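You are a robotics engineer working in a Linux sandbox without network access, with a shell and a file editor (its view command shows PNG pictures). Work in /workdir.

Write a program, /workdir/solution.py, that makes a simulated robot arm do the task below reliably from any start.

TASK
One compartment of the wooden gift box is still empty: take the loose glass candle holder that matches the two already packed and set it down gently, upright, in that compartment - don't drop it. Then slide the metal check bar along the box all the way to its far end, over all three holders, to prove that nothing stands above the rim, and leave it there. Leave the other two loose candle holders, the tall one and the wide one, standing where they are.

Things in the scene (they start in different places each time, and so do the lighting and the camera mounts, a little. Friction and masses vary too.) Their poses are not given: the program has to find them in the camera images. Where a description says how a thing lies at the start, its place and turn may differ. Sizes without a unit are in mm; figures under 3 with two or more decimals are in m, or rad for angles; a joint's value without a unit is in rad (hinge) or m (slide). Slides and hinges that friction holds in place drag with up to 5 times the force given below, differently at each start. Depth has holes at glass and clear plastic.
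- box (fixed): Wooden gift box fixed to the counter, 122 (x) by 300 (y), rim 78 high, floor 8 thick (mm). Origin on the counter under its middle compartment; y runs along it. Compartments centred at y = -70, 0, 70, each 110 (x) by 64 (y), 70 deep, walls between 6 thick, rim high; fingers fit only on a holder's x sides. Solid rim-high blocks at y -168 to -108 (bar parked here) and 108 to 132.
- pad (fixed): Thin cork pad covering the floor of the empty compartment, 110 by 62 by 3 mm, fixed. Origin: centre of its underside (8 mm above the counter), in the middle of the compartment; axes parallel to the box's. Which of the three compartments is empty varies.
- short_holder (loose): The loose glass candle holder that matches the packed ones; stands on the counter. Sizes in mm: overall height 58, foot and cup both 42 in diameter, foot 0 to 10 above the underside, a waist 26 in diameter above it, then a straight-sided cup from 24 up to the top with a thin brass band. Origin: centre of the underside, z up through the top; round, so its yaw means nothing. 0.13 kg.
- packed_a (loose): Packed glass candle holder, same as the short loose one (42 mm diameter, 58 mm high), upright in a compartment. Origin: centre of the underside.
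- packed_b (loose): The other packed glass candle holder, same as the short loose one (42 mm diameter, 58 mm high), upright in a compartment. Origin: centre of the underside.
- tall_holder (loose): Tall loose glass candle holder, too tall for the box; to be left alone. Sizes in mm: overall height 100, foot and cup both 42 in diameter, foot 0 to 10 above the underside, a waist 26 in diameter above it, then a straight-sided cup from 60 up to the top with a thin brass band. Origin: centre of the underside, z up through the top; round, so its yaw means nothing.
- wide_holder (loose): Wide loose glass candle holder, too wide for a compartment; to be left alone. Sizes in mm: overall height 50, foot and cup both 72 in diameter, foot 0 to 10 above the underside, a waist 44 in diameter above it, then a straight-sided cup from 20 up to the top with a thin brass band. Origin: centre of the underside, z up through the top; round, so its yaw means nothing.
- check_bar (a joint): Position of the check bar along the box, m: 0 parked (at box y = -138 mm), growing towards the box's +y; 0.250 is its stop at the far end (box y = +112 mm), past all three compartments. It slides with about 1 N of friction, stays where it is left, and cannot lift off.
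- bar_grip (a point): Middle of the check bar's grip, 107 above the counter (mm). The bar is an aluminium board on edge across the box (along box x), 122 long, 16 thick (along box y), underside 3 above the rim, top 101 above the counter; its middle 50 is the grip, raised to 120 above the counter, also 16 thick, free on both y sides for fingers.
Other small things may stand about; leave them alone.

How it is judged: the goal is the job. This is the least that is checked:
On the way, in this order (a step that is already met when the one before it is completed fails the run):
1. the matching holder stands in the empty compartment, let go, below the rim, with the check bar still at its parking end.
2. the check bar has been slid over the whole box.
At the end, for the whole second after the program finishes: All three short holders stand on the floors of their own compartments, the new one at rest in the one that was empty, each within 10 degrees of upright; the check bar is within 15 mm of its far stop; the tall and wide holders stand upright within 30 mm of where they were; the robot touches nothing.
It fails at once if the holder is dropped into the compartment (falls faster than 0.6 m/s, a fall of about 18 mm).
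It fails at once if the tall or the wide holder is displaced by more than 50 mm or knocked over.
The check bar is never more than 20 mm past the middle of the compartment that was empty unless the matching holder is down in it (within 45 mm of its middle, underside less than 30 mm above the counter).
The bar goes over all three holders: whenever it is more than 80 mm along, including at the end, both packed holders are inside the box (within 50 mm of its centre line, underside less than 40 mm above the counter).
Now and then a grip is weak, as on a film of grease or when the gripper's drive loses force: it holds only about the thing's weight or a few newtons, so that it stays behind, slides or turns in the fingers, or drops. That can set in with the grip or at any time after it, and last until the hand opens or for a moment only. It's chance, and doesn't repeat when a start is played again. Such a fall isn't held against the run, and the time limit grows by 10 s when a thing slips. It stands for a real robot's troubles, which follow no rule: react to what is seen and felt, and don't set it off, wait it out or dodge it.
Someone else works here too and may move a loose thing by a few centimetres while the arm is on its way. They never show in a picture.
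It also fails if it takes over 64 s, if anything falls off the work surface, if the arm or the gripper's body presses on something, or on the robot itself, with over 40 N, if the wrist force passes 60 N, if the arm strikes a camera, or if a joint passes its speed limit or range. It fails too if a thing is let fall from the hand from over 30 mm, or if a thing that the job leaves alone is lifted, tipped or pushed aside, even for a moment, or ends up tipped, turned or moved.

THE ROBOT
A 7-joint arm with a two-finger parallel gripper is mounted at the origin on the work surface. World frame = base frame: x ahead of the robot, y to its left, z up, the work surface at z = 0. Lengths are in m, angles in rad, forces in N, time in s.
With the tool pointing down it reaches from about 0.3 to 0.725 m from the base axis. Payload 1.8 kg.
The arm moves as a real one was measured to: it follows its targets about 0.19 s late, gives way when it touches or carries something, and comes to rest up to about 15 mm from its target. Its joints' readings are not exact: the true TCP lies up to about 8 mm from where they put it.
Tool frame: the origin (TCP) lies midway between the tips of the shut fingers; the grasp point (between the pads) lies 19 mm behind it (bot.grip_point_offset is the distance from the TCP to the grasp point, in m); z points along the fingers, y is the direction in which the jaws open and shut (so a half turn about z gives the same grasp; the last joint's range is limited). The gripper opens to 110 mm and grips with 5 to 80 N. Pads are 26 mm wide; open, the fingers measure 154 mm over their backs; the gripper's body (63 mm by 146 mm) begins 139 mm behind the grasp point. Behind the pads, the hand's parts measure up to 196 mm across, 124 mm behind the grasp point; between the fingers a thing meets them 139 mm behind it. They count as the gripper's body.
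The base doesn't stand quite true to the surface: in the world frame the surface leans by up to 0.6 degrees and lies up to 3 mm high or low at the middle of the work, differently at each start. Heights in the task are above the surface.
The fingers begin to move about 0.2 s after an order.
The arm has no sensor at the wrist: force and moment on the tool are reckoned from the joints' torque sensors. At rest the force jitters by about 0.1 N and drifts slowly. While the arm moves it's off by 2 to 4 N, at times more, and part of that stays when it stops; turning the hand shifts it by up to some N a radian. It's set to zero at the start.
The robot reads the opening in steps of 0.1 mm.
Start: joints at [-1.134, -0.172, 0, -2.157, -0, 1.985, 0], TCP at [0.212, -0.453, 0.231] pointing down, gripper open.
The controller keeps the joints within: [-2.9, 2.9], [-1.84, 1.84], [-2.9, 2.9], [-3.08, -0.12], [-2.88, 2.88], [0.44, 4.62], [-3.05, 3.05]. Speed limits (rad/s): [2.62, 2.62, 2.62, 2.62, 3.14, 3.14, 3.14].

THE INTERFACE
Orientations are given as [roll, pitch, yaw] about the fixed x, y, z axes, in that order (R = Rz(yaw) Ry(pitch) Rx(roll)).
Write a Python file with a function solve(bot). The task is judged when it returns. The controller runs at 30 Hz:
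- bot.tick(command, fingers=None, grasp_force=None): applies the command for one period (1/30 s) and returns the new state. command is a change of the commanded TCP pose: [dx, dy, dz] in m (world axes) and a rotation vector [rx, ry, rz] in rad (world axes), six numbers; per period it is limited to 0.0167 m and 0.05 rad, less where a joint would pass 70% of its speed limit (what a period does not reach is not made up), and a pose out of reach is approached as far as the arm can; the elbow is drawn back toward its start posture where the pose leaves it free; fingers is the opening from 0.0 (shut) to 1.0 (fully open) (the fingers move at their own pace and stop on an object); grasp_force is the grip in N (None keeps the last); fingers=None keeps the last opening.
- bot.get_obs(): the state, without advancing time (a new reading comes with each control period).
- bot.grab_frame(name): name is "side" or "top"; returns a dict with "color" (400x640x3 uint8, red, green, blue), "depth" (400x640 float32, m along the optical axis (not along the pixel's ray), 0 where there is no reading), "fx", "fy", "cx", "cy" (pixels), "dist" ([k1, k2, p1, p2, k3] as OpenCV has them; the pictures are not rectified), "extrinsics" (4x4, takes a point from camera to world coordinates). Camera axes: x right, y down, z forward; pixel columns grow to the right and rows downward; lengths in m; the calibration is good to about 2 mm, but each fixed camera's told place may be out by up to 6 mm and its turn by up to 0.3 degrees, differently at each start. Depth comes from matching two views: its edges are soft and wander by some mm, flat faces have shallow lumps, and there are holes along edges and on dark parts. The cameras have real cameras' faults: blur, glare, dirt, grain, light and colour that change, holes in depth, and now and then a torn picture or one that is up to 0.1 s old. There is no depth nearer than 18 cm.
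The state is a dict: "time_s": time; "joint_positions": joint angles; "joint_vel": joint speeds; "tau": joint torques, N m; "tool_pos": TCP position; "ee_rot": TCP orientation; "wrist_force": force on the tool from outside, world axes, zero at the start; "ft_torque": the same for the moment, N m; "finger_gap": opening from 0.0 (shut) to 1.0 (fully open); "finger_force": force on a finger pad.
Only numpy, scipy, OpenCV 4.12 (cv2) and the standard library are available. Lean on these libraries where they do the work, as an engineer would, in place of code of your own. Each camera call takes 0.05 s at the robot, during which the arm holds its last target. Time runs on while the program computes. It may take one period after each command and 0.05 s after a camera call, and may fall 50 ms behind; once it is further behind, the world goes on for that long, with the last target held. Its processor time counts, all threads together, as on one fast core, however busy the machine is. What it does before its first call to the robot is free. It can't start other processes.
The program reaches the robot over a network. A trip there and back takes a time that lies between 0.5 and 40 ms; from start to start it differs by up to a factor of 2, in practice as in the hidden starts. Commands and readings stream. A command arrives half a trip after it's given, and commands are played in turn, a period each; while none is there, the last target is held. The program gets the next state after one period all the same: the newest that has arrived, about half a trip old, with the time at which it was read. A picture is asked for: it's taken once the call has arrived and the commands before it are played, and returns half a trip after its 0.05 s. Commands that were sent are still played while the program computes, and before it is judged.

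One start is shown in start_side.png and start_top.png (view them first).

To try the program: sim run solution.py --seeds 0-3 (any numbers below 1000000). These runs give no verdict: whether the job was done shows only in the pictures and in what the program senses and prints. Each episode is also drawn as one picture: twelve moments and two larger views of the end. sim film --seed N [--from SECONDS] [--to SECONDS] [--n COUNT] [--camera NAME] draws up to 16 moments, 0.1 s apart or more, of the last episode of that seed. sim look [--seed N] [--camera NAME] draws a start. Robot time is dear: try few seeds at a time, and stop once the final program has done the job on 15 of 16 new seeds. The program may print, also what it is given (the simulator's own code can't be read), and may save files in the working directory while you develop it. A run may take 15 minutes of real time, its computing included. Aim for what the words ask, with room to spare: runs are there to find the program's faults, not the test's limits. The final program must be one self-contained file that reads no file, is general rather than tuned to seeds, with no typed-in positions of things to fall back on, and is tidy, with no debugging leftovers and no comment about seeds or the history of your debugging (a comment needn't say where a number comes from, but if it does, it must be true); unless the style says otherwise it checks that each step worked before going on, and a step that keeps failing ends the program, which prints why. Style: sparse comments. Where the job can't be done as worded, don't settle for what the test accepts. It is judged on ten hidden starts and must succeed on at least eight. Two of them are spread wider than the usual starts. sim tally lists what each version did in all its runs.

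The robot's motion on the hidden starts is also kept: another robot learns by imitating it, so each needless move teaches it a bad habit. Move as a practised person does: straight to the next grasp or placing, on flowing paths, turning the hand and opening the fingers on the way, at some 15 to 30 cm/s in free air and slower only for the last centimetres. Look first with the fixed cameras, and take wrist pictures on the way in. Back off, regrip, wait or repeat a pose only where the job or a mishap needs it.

View /workdir/start_side.png

View /workdir/start_top.png

```bash
cd /workdir; ls -la; sim --help; nproc; python3 -c "import cv2,scipy,numpy;print(cv2.__version__,scipy.__version__,numpy.__version__)"; python3 -c "import matplotlib"
```

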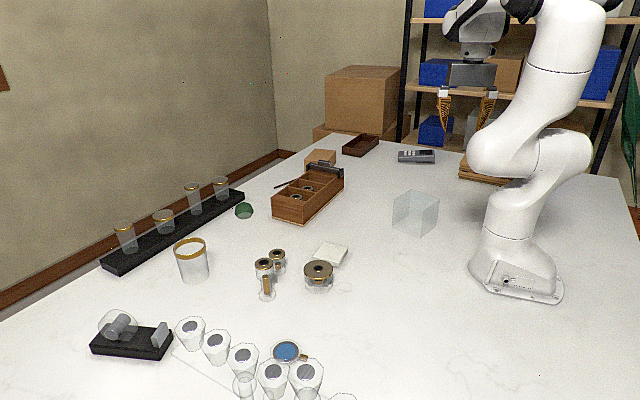

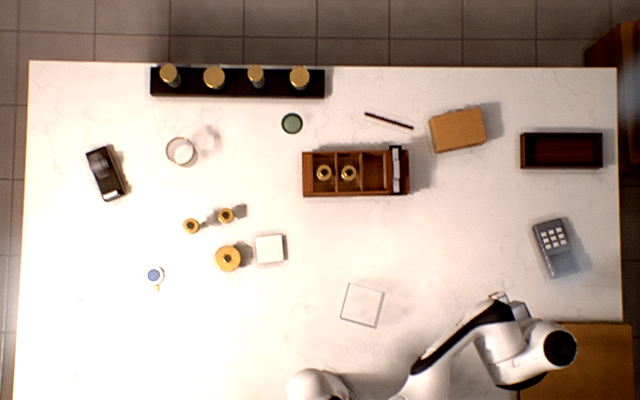

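```text
total 820
drwxr-xr-x  3 agent agent   4096 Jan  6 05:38 .
drwxr-xr-x 23 root  root    4096 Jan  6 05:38 ..
drwxr-xr-x  2 agent agent   4096 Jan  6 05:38 pics
-rw-r--r--  1 agent agent 523664 Jan  1  1970 start_side.png
-rw-r--r--  1 agent agent 300147 Jan  1  1970 start_top.png
usage: sim [-h] {run,look,film,tally} ...

positional arguments:
  {run,look,film,tally}

options:
  -h, --help            show this help message and exit
4
4.12.0 1.16.1 2.3.5
Traceback (most recent call last):
  File "<string>", line 1, in <module>
    import matplotlib
ModuleNotFoundError: No module named 'matplotlib'
```

```bash
cd /workdir; for c in run look film tally; do sim $c --help; done; ls pics; sim tally
```

```text
usage: sim run [-h] [--seeds SEEDS] [--film] program

positional arguments:
  program

options:
  -h, --help     show this help message and exit
  --seeds SEEDS
  --film
usage: sim look [-h] [--seed SEED] [--camera CAMERA]

options:
  -h, --help       show this help message and exit
  --seed SEED
  --camera CAMERA
usage: sim film [-h] [--seed SEED] [--from START] [--to STOP] [--n N]
                [--camera CAMERA]

options:
  -h, --help       show this help message and exit
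  --seed SEED
  --from START
  --to STOP
  --n N
  --camera CAMERA
usage: sim tally [-h] [program]

positional arguments:
  program

options:
  -h, --help  show this help message and exit
no runs yet
```

```bash
cd /workdir; mkdir -p data; cat > cap.py <<'E'
import numpy as np, pickle, time, os
def solve(bot):
    o=bot.get_obs(); print(o, bot.grip_point_offset, [a for a in dir(bot) if a[0]!='_'])
    fr={'top':[], 'side':[]}
    for i in range(4):
        for n in fr: fr[n].append(bot.grab_frame(n))
    print(bot.get_obs()['time_s'])
    for n in fr: print({k:v for k,v in fr[n][0].items() if k not in('color','depth')})
    k=len(os.listdir('/workdir/data'))
    pickle.dump(fr,open('/workdir/data/c%03d_%d.pkl'%(k,os.getpid()),'wb'))
E
time sim run cap.py --seeds 0-1; ls data pics
```

```text
seed 0: ran (1.81 s)
  peaks (forces smoothed over 0.04 s; joint_speed as a share of its limit): {'wrist_N': 0.05, 'joint_speed': 0.0}
  printed:
    {'time_s': 0.0, 'joint_positions': array([-1.13402677e+00, -1.72950888e-01,  5.08949926e-05, -2.16033488e+00,
           -3.52477343e-07,  1.98536810e+00,  5.02769029e-05]), 'joint_vel': array([-2.54217110e-03, -1.31318999e-03, -1.91187771e-03, -1.39325822e-05,
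            1.45469954e-03,  3.95423668e-03,  4.78700816e-04]), 'tau': array([ -0.06497478, -26.98065064,  -0.24312627,  25.5491523 ,
             0.7460886 ,   2.77126049,   0.07080891]), 'tool_pos': array([ 0.21099087, -0.4518986 ,  0.23006794]), 'ee_rot': array([ 3.14158347e+00,  2.01588665e-03, -1.13402678e+00]), 'wrist_force': array([0., 0., 0.]), 'ft_torque': array([-0.0020491 , -0.00132544, -0.00308218]), 'finger_force': 0.0, 'finger_gap': 1.0000180995475114} 0.0189 ['MotionError', 'get_obs', 'grab_frame', 'grip_point_offset', 'tick']
    0.5
    {'fx': 707.3, 'fy': 707.3, 'cx': 329.0, 'cy': 208.4, 'dist': array([0.0956, 0.    , 0.    , 0.    , 0.    ]), 'extrinsics': array([[-0.00734825, -0.99569699,  0.09237698,  0.3443298 ],
           [-0.99996022,  0.0077839 ,  0.00435653, -0.0245122 ],
           [-0.00505683, -0.09234129, -0.99571457,  2.01320442],
           [ 0.        ,  0.        ,  0.        ,  1.        ]])}
    {'fx': 366.35, 'fy': 366.46, 'cx': 321.98, 'cy': 193.03, 'dist': array([-0.0326 ,  0.03686, -0.00016, -0.00024, -0.01284]), 'extrinsics': array([[-0.86983374, -0.23581118,  0.43333861,  0.02137228],
           [-0.49314945,  0.39087533, -0.7771873 ,  0.88603636],
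           [ 0.01388808, -0.88972443, -0.45628671,  0.61637687],
           [ 0.        ,  0.        ,  0.        ,  1.        ]])}
seed 1: ran (1.8 s)
  peaks (forces smoothed over 0.04 s; joint_speed as a share of its limit): {'wrist_N': 0.04, 'joint_speed': 0.0}
  printed:
    {'time_s': 0.0, 'joint_positions': array([-1.13399449e+00, -1.72923977e-01,  6.06770480e-06, -2.16036867e+00,
            8.77814136e-06,  1.98545265e+00, -1.32610889e-05]), 'joint_vel': array([-0.00225105, -0.00018698,  0.00269538,  0.00227769,  0.00159786,
            0.00213431,  0.00099515]), 'tau': array([  0.20636357, -27.02992256,   0.0781438 ,  25.54996709,
             0.77286855,   2.76903491,   0.07045389]), 'tool_pos': array([ 0.21099373, -0.45191074,  0.23004596]), 'ee_rot': array([-3.14158564e+00,  1.99204909e-03, -1.13397879e+00]), 'wrist_force': array([0., 0., 0.]), 'ft_torque': array([ 0.00304152, -0.00695887,  0.00205885]), 'finger_force': 0.0, 'finger_gap': 1.0000180995475114} 0.0189 ['MotionError', 'get_obs', 'grab_frame', 'grip_point_offset', 'tick']
    0.4917
    {'fx': 707.3, 'fy': 707.3, 'cx': 329.0, 'cy': 208.4, 'dist': array([0.0956, 0.    , 0.    , 0.    , 0.    ]), 'extrinsics': array([[-2.04745590e-02, -9.95855753e-01,  8.86121408e-02,
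             3.42425918e-01],
           [-9.99786969e-01,  2.06252337e-02,  7.84998475e-04,
            -1.93841430e-03],
           [-2.60939136e-03, -8.85771912e-02, -9.96065898e-01,
             2.03366053e+00],
           [ 0.00000000e+00,  0.00000000e+00,  0.00000000e+00,
             1.00000000e+00]])}
    {'fx': 366.35, 'fy': 366.46, 'cx': 321.98, 'cy': 193.03, 'dist': array([-0.0326 ,  0.03686, -0.00016, -0.00024, -0.01284]), 'extrinsics': array([[-0.88064693, -0.20955479,  0.42490915,  0.02565909],
           [-0.47362199,  0.41204838, -0.77839473,  0.90446384],
           [-0.01196678, -0.88673724, -0.46211889,  0.62758722],
           [ 0.        ,  0.        ,  0.        ,  1.        ]])}
2 run
data:
c000_901.pkl
c001_902.pkl

pics:

real	0m5.507s
user	0m0.027s
sys	0m0.000s
```

```bash
cd /workdir; sim run cap.py --seeds 2-11 | grep seed; ls data; sim look --seed 1; sim look --seed 1 --camera wrist; ls pics
cat > v.py <<'E'
import pickle,glob,cv2,numpy as np
F=sorted(glob.glob('data/c*.pkl'))
for n in('top','side'):
    ims=[pickle.load(open(f,'rb'))[n][0]['color'][...,::-1] for f in F]
    cv2.imwrite('m_%s.png'%n,np.vstack([np.hstack(ims[i:i+3]) for i in range(0,12,3)]))
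E
python3 v.py
```

View /workdir/m_top.png

View /workdir/m_side.png

```text
seed 2: ran (1.77 s)
seed 3: ran (1.82 s)
seed 4: ran (1.83 s)
seed 5: ran (1.8 s)
seed 6: ran (1.79 s)
seed 7: ran (1.8 s)
seed 8: ran (1.8 s)
seed 9: ran (1.81 s)
seed 10: ran (1.78 s)
seed 11: ran (1.81 s)
c000_901.pkl
c001_902.pkl
c002_1732.pkl
c003_1737.pkl
c004_1734.pkl
c005_1739.pkl
c006_3407.pkl
c007_3398.pkl
c008_3404.pkl
c009_3400.pkl
c010_5014.pkl
c011_5017.pkl
picture: /workdir/pics/look_1.png
look_1.png
refused: cameras: side, top
```

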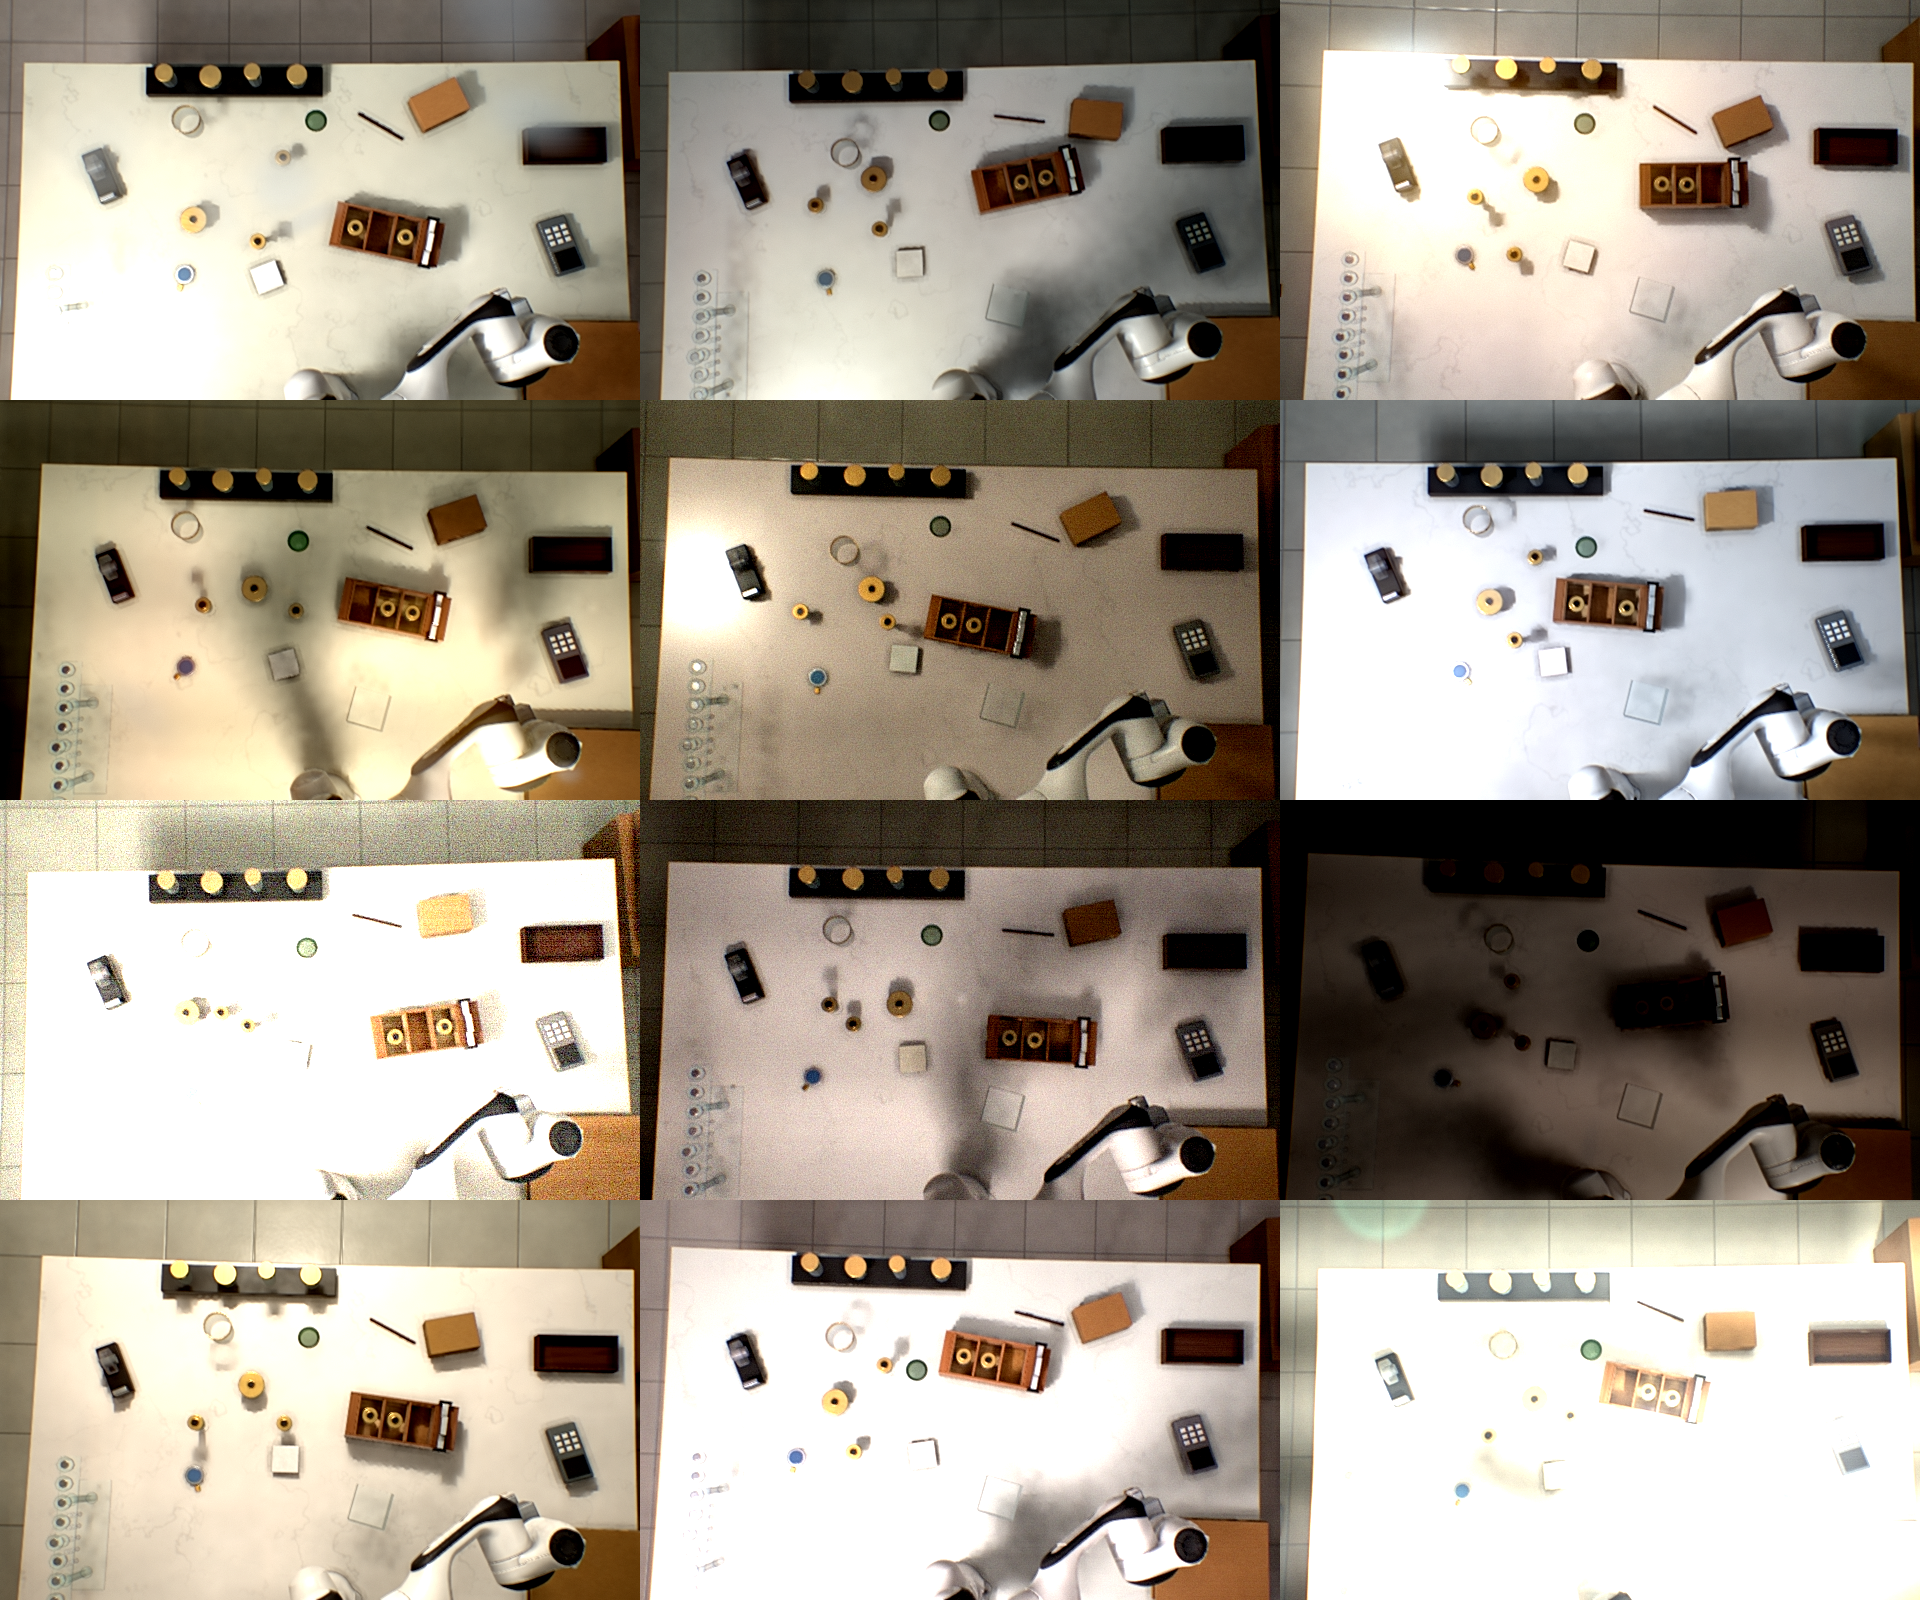

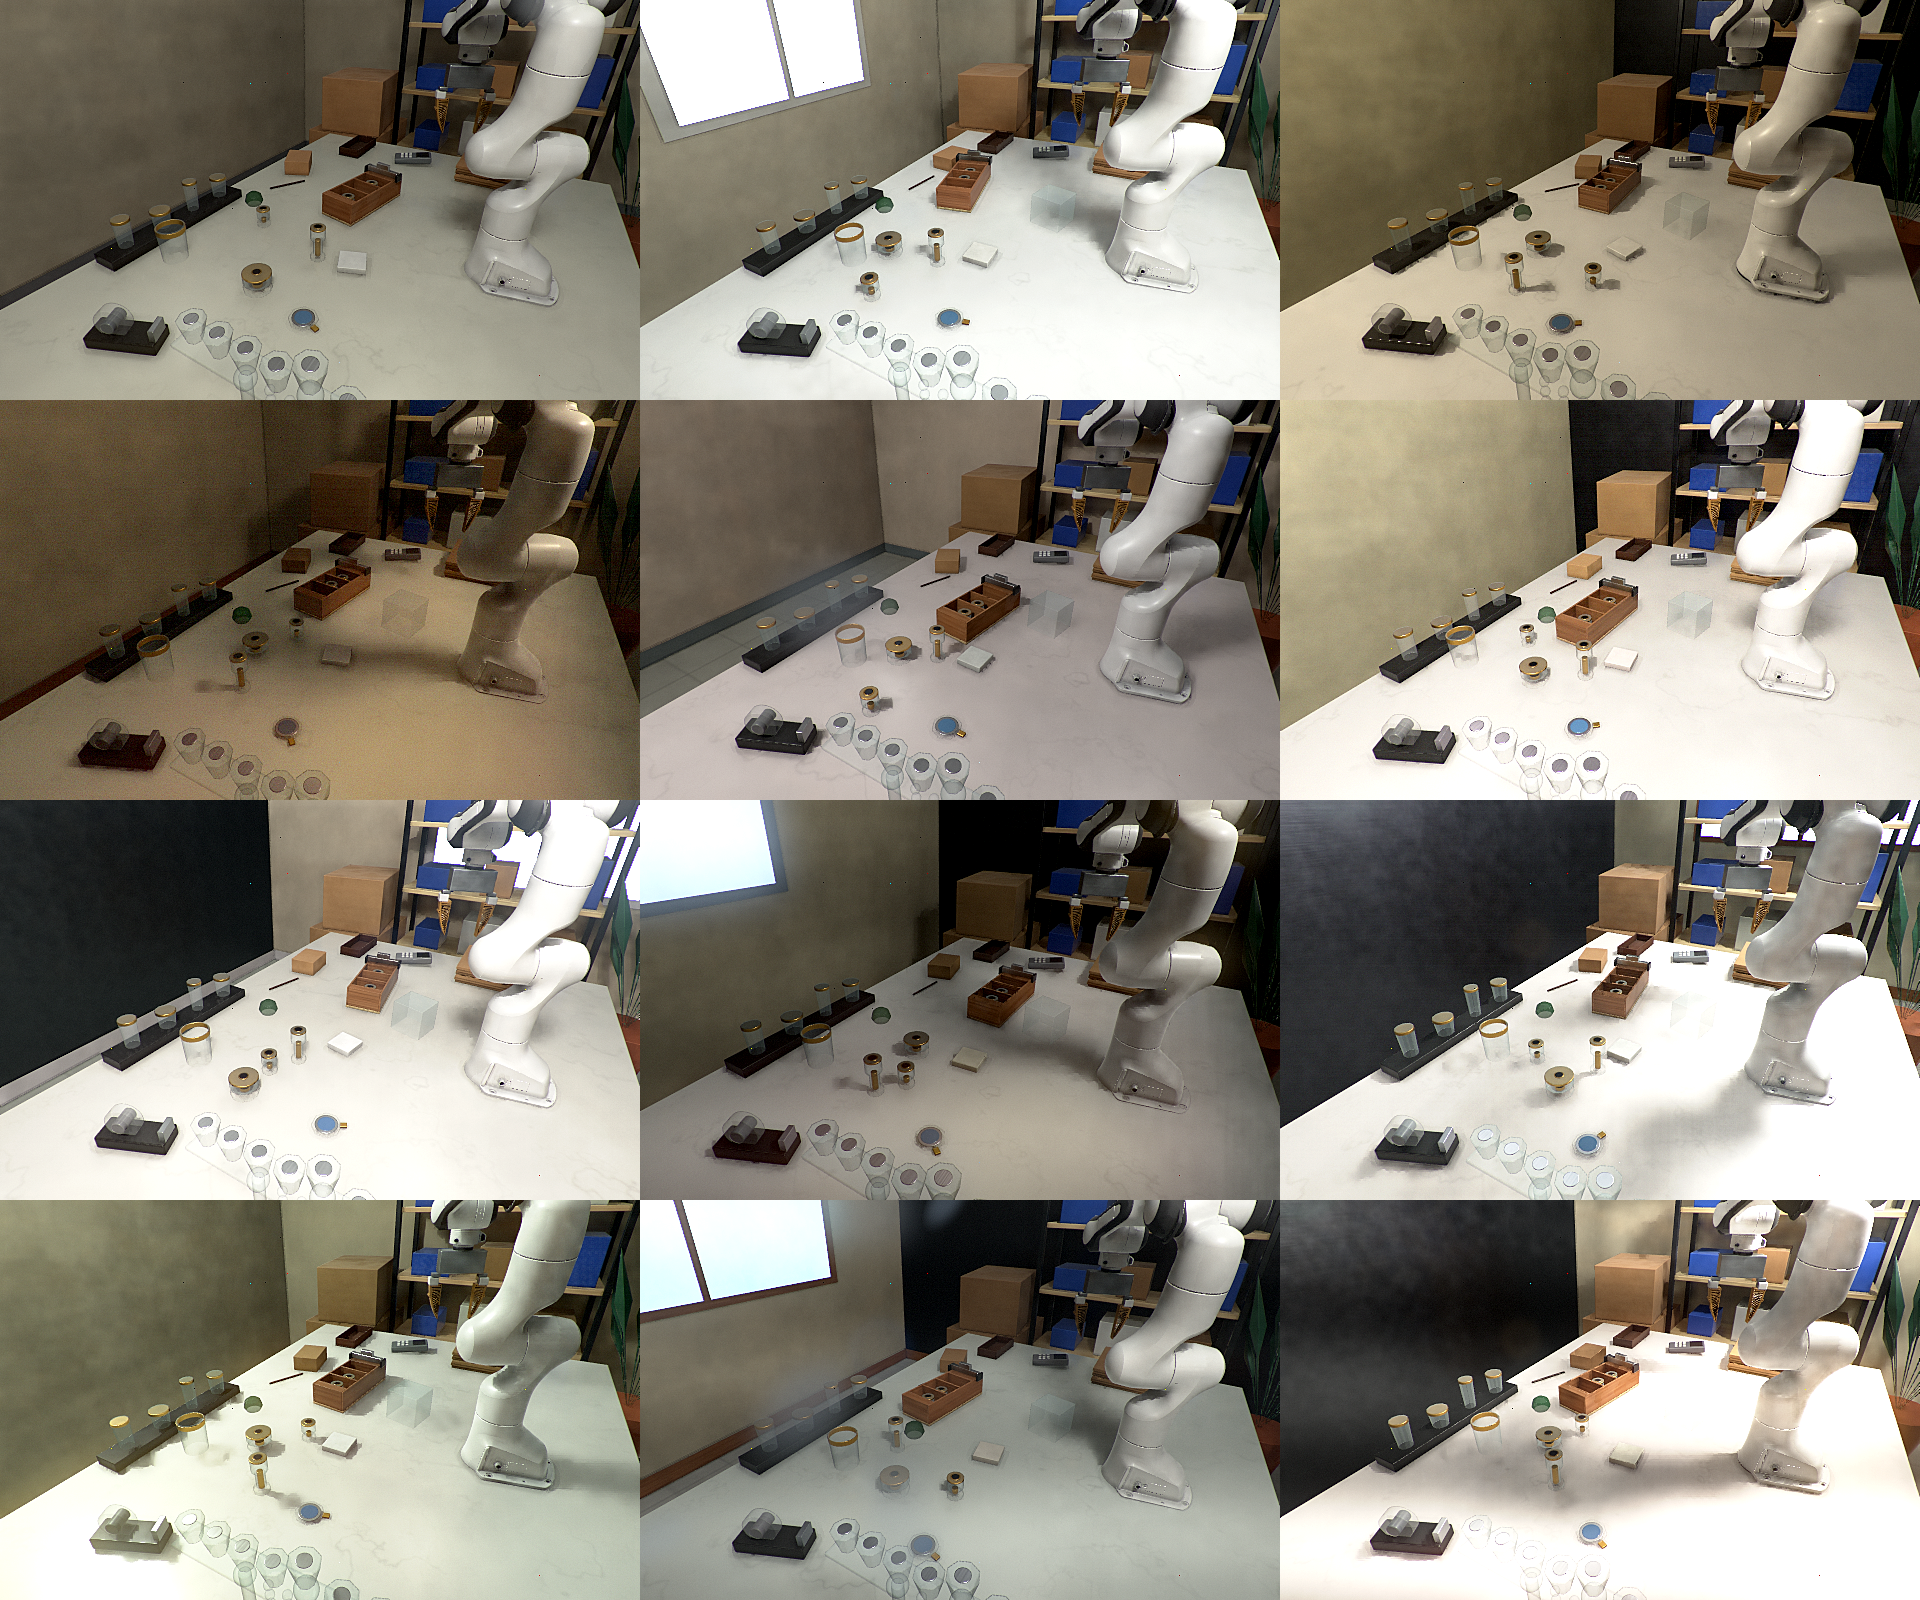

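```bash
cd /workdir; cat > u.py <<'E'
import pickle,glob,cv2,numpy as np
F=sorted(glob.glob('/workdir/data/c*.pkl'))
def load(i): return pickle.load(open(F[i],'rb'))
def K(f): return np.array([[f['fx'],0,f['cx']],[0,f['fy'],f['cy']],[0,0,1]])
def cloud(f,d=None):
    d=f['depth'] if d is None else d
    v,u=np.mgrid[:400,:640]
    r=cv2.undistortPoints(np.stack([u,v],-1).reshape(-1,1,2).astype(np.float32),K(f),f['dist']).reshape(400,640,2)
    P=np.dstack([r,np.ones((400,640))])*d[...,None]
    E=f['extrinsics']; P=P@E[:3,:3].T+E[:3,3]; P[d==0]=np.nan
    return P
def hm(z,lo=-.02,hi=.13):
    im=cv2.applyColorMap(np.clip((np.nan_to_num(z)-lo)/(hi-lo)*255,0,255).astype(np.uint8),cv2.COLORMAP_TURBO); im[np.isnan(z)]=0; return im
E
cat > v.py <<'E'
from u import *
for n,sl in(('top',np.s_[100:300,140:480]),('side',np.s_[140:320,140:440])):
  rows=[]
  for i in (0,1,8,11):
    fr=load(i)[n]; f=fr[0]
    c=np.mean([g['color'][...,::-1] for g in fr],0).astype(np.uint8)
    rows.append(np.hstack([cv2.resize(a[sl],None,fx=2,fy=2,interpolation=cv2.INTER_NEAREST) for a in (c,hm(cloud(f)[...,2]),hm(cloud(fr[2])[...,2]))]))
  cv2.imwrite('m_%s.png'%n,np.vstack(rows))
E
python3 v.py
```

View /workdir/m_top.png

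View /workdir/m_side.png

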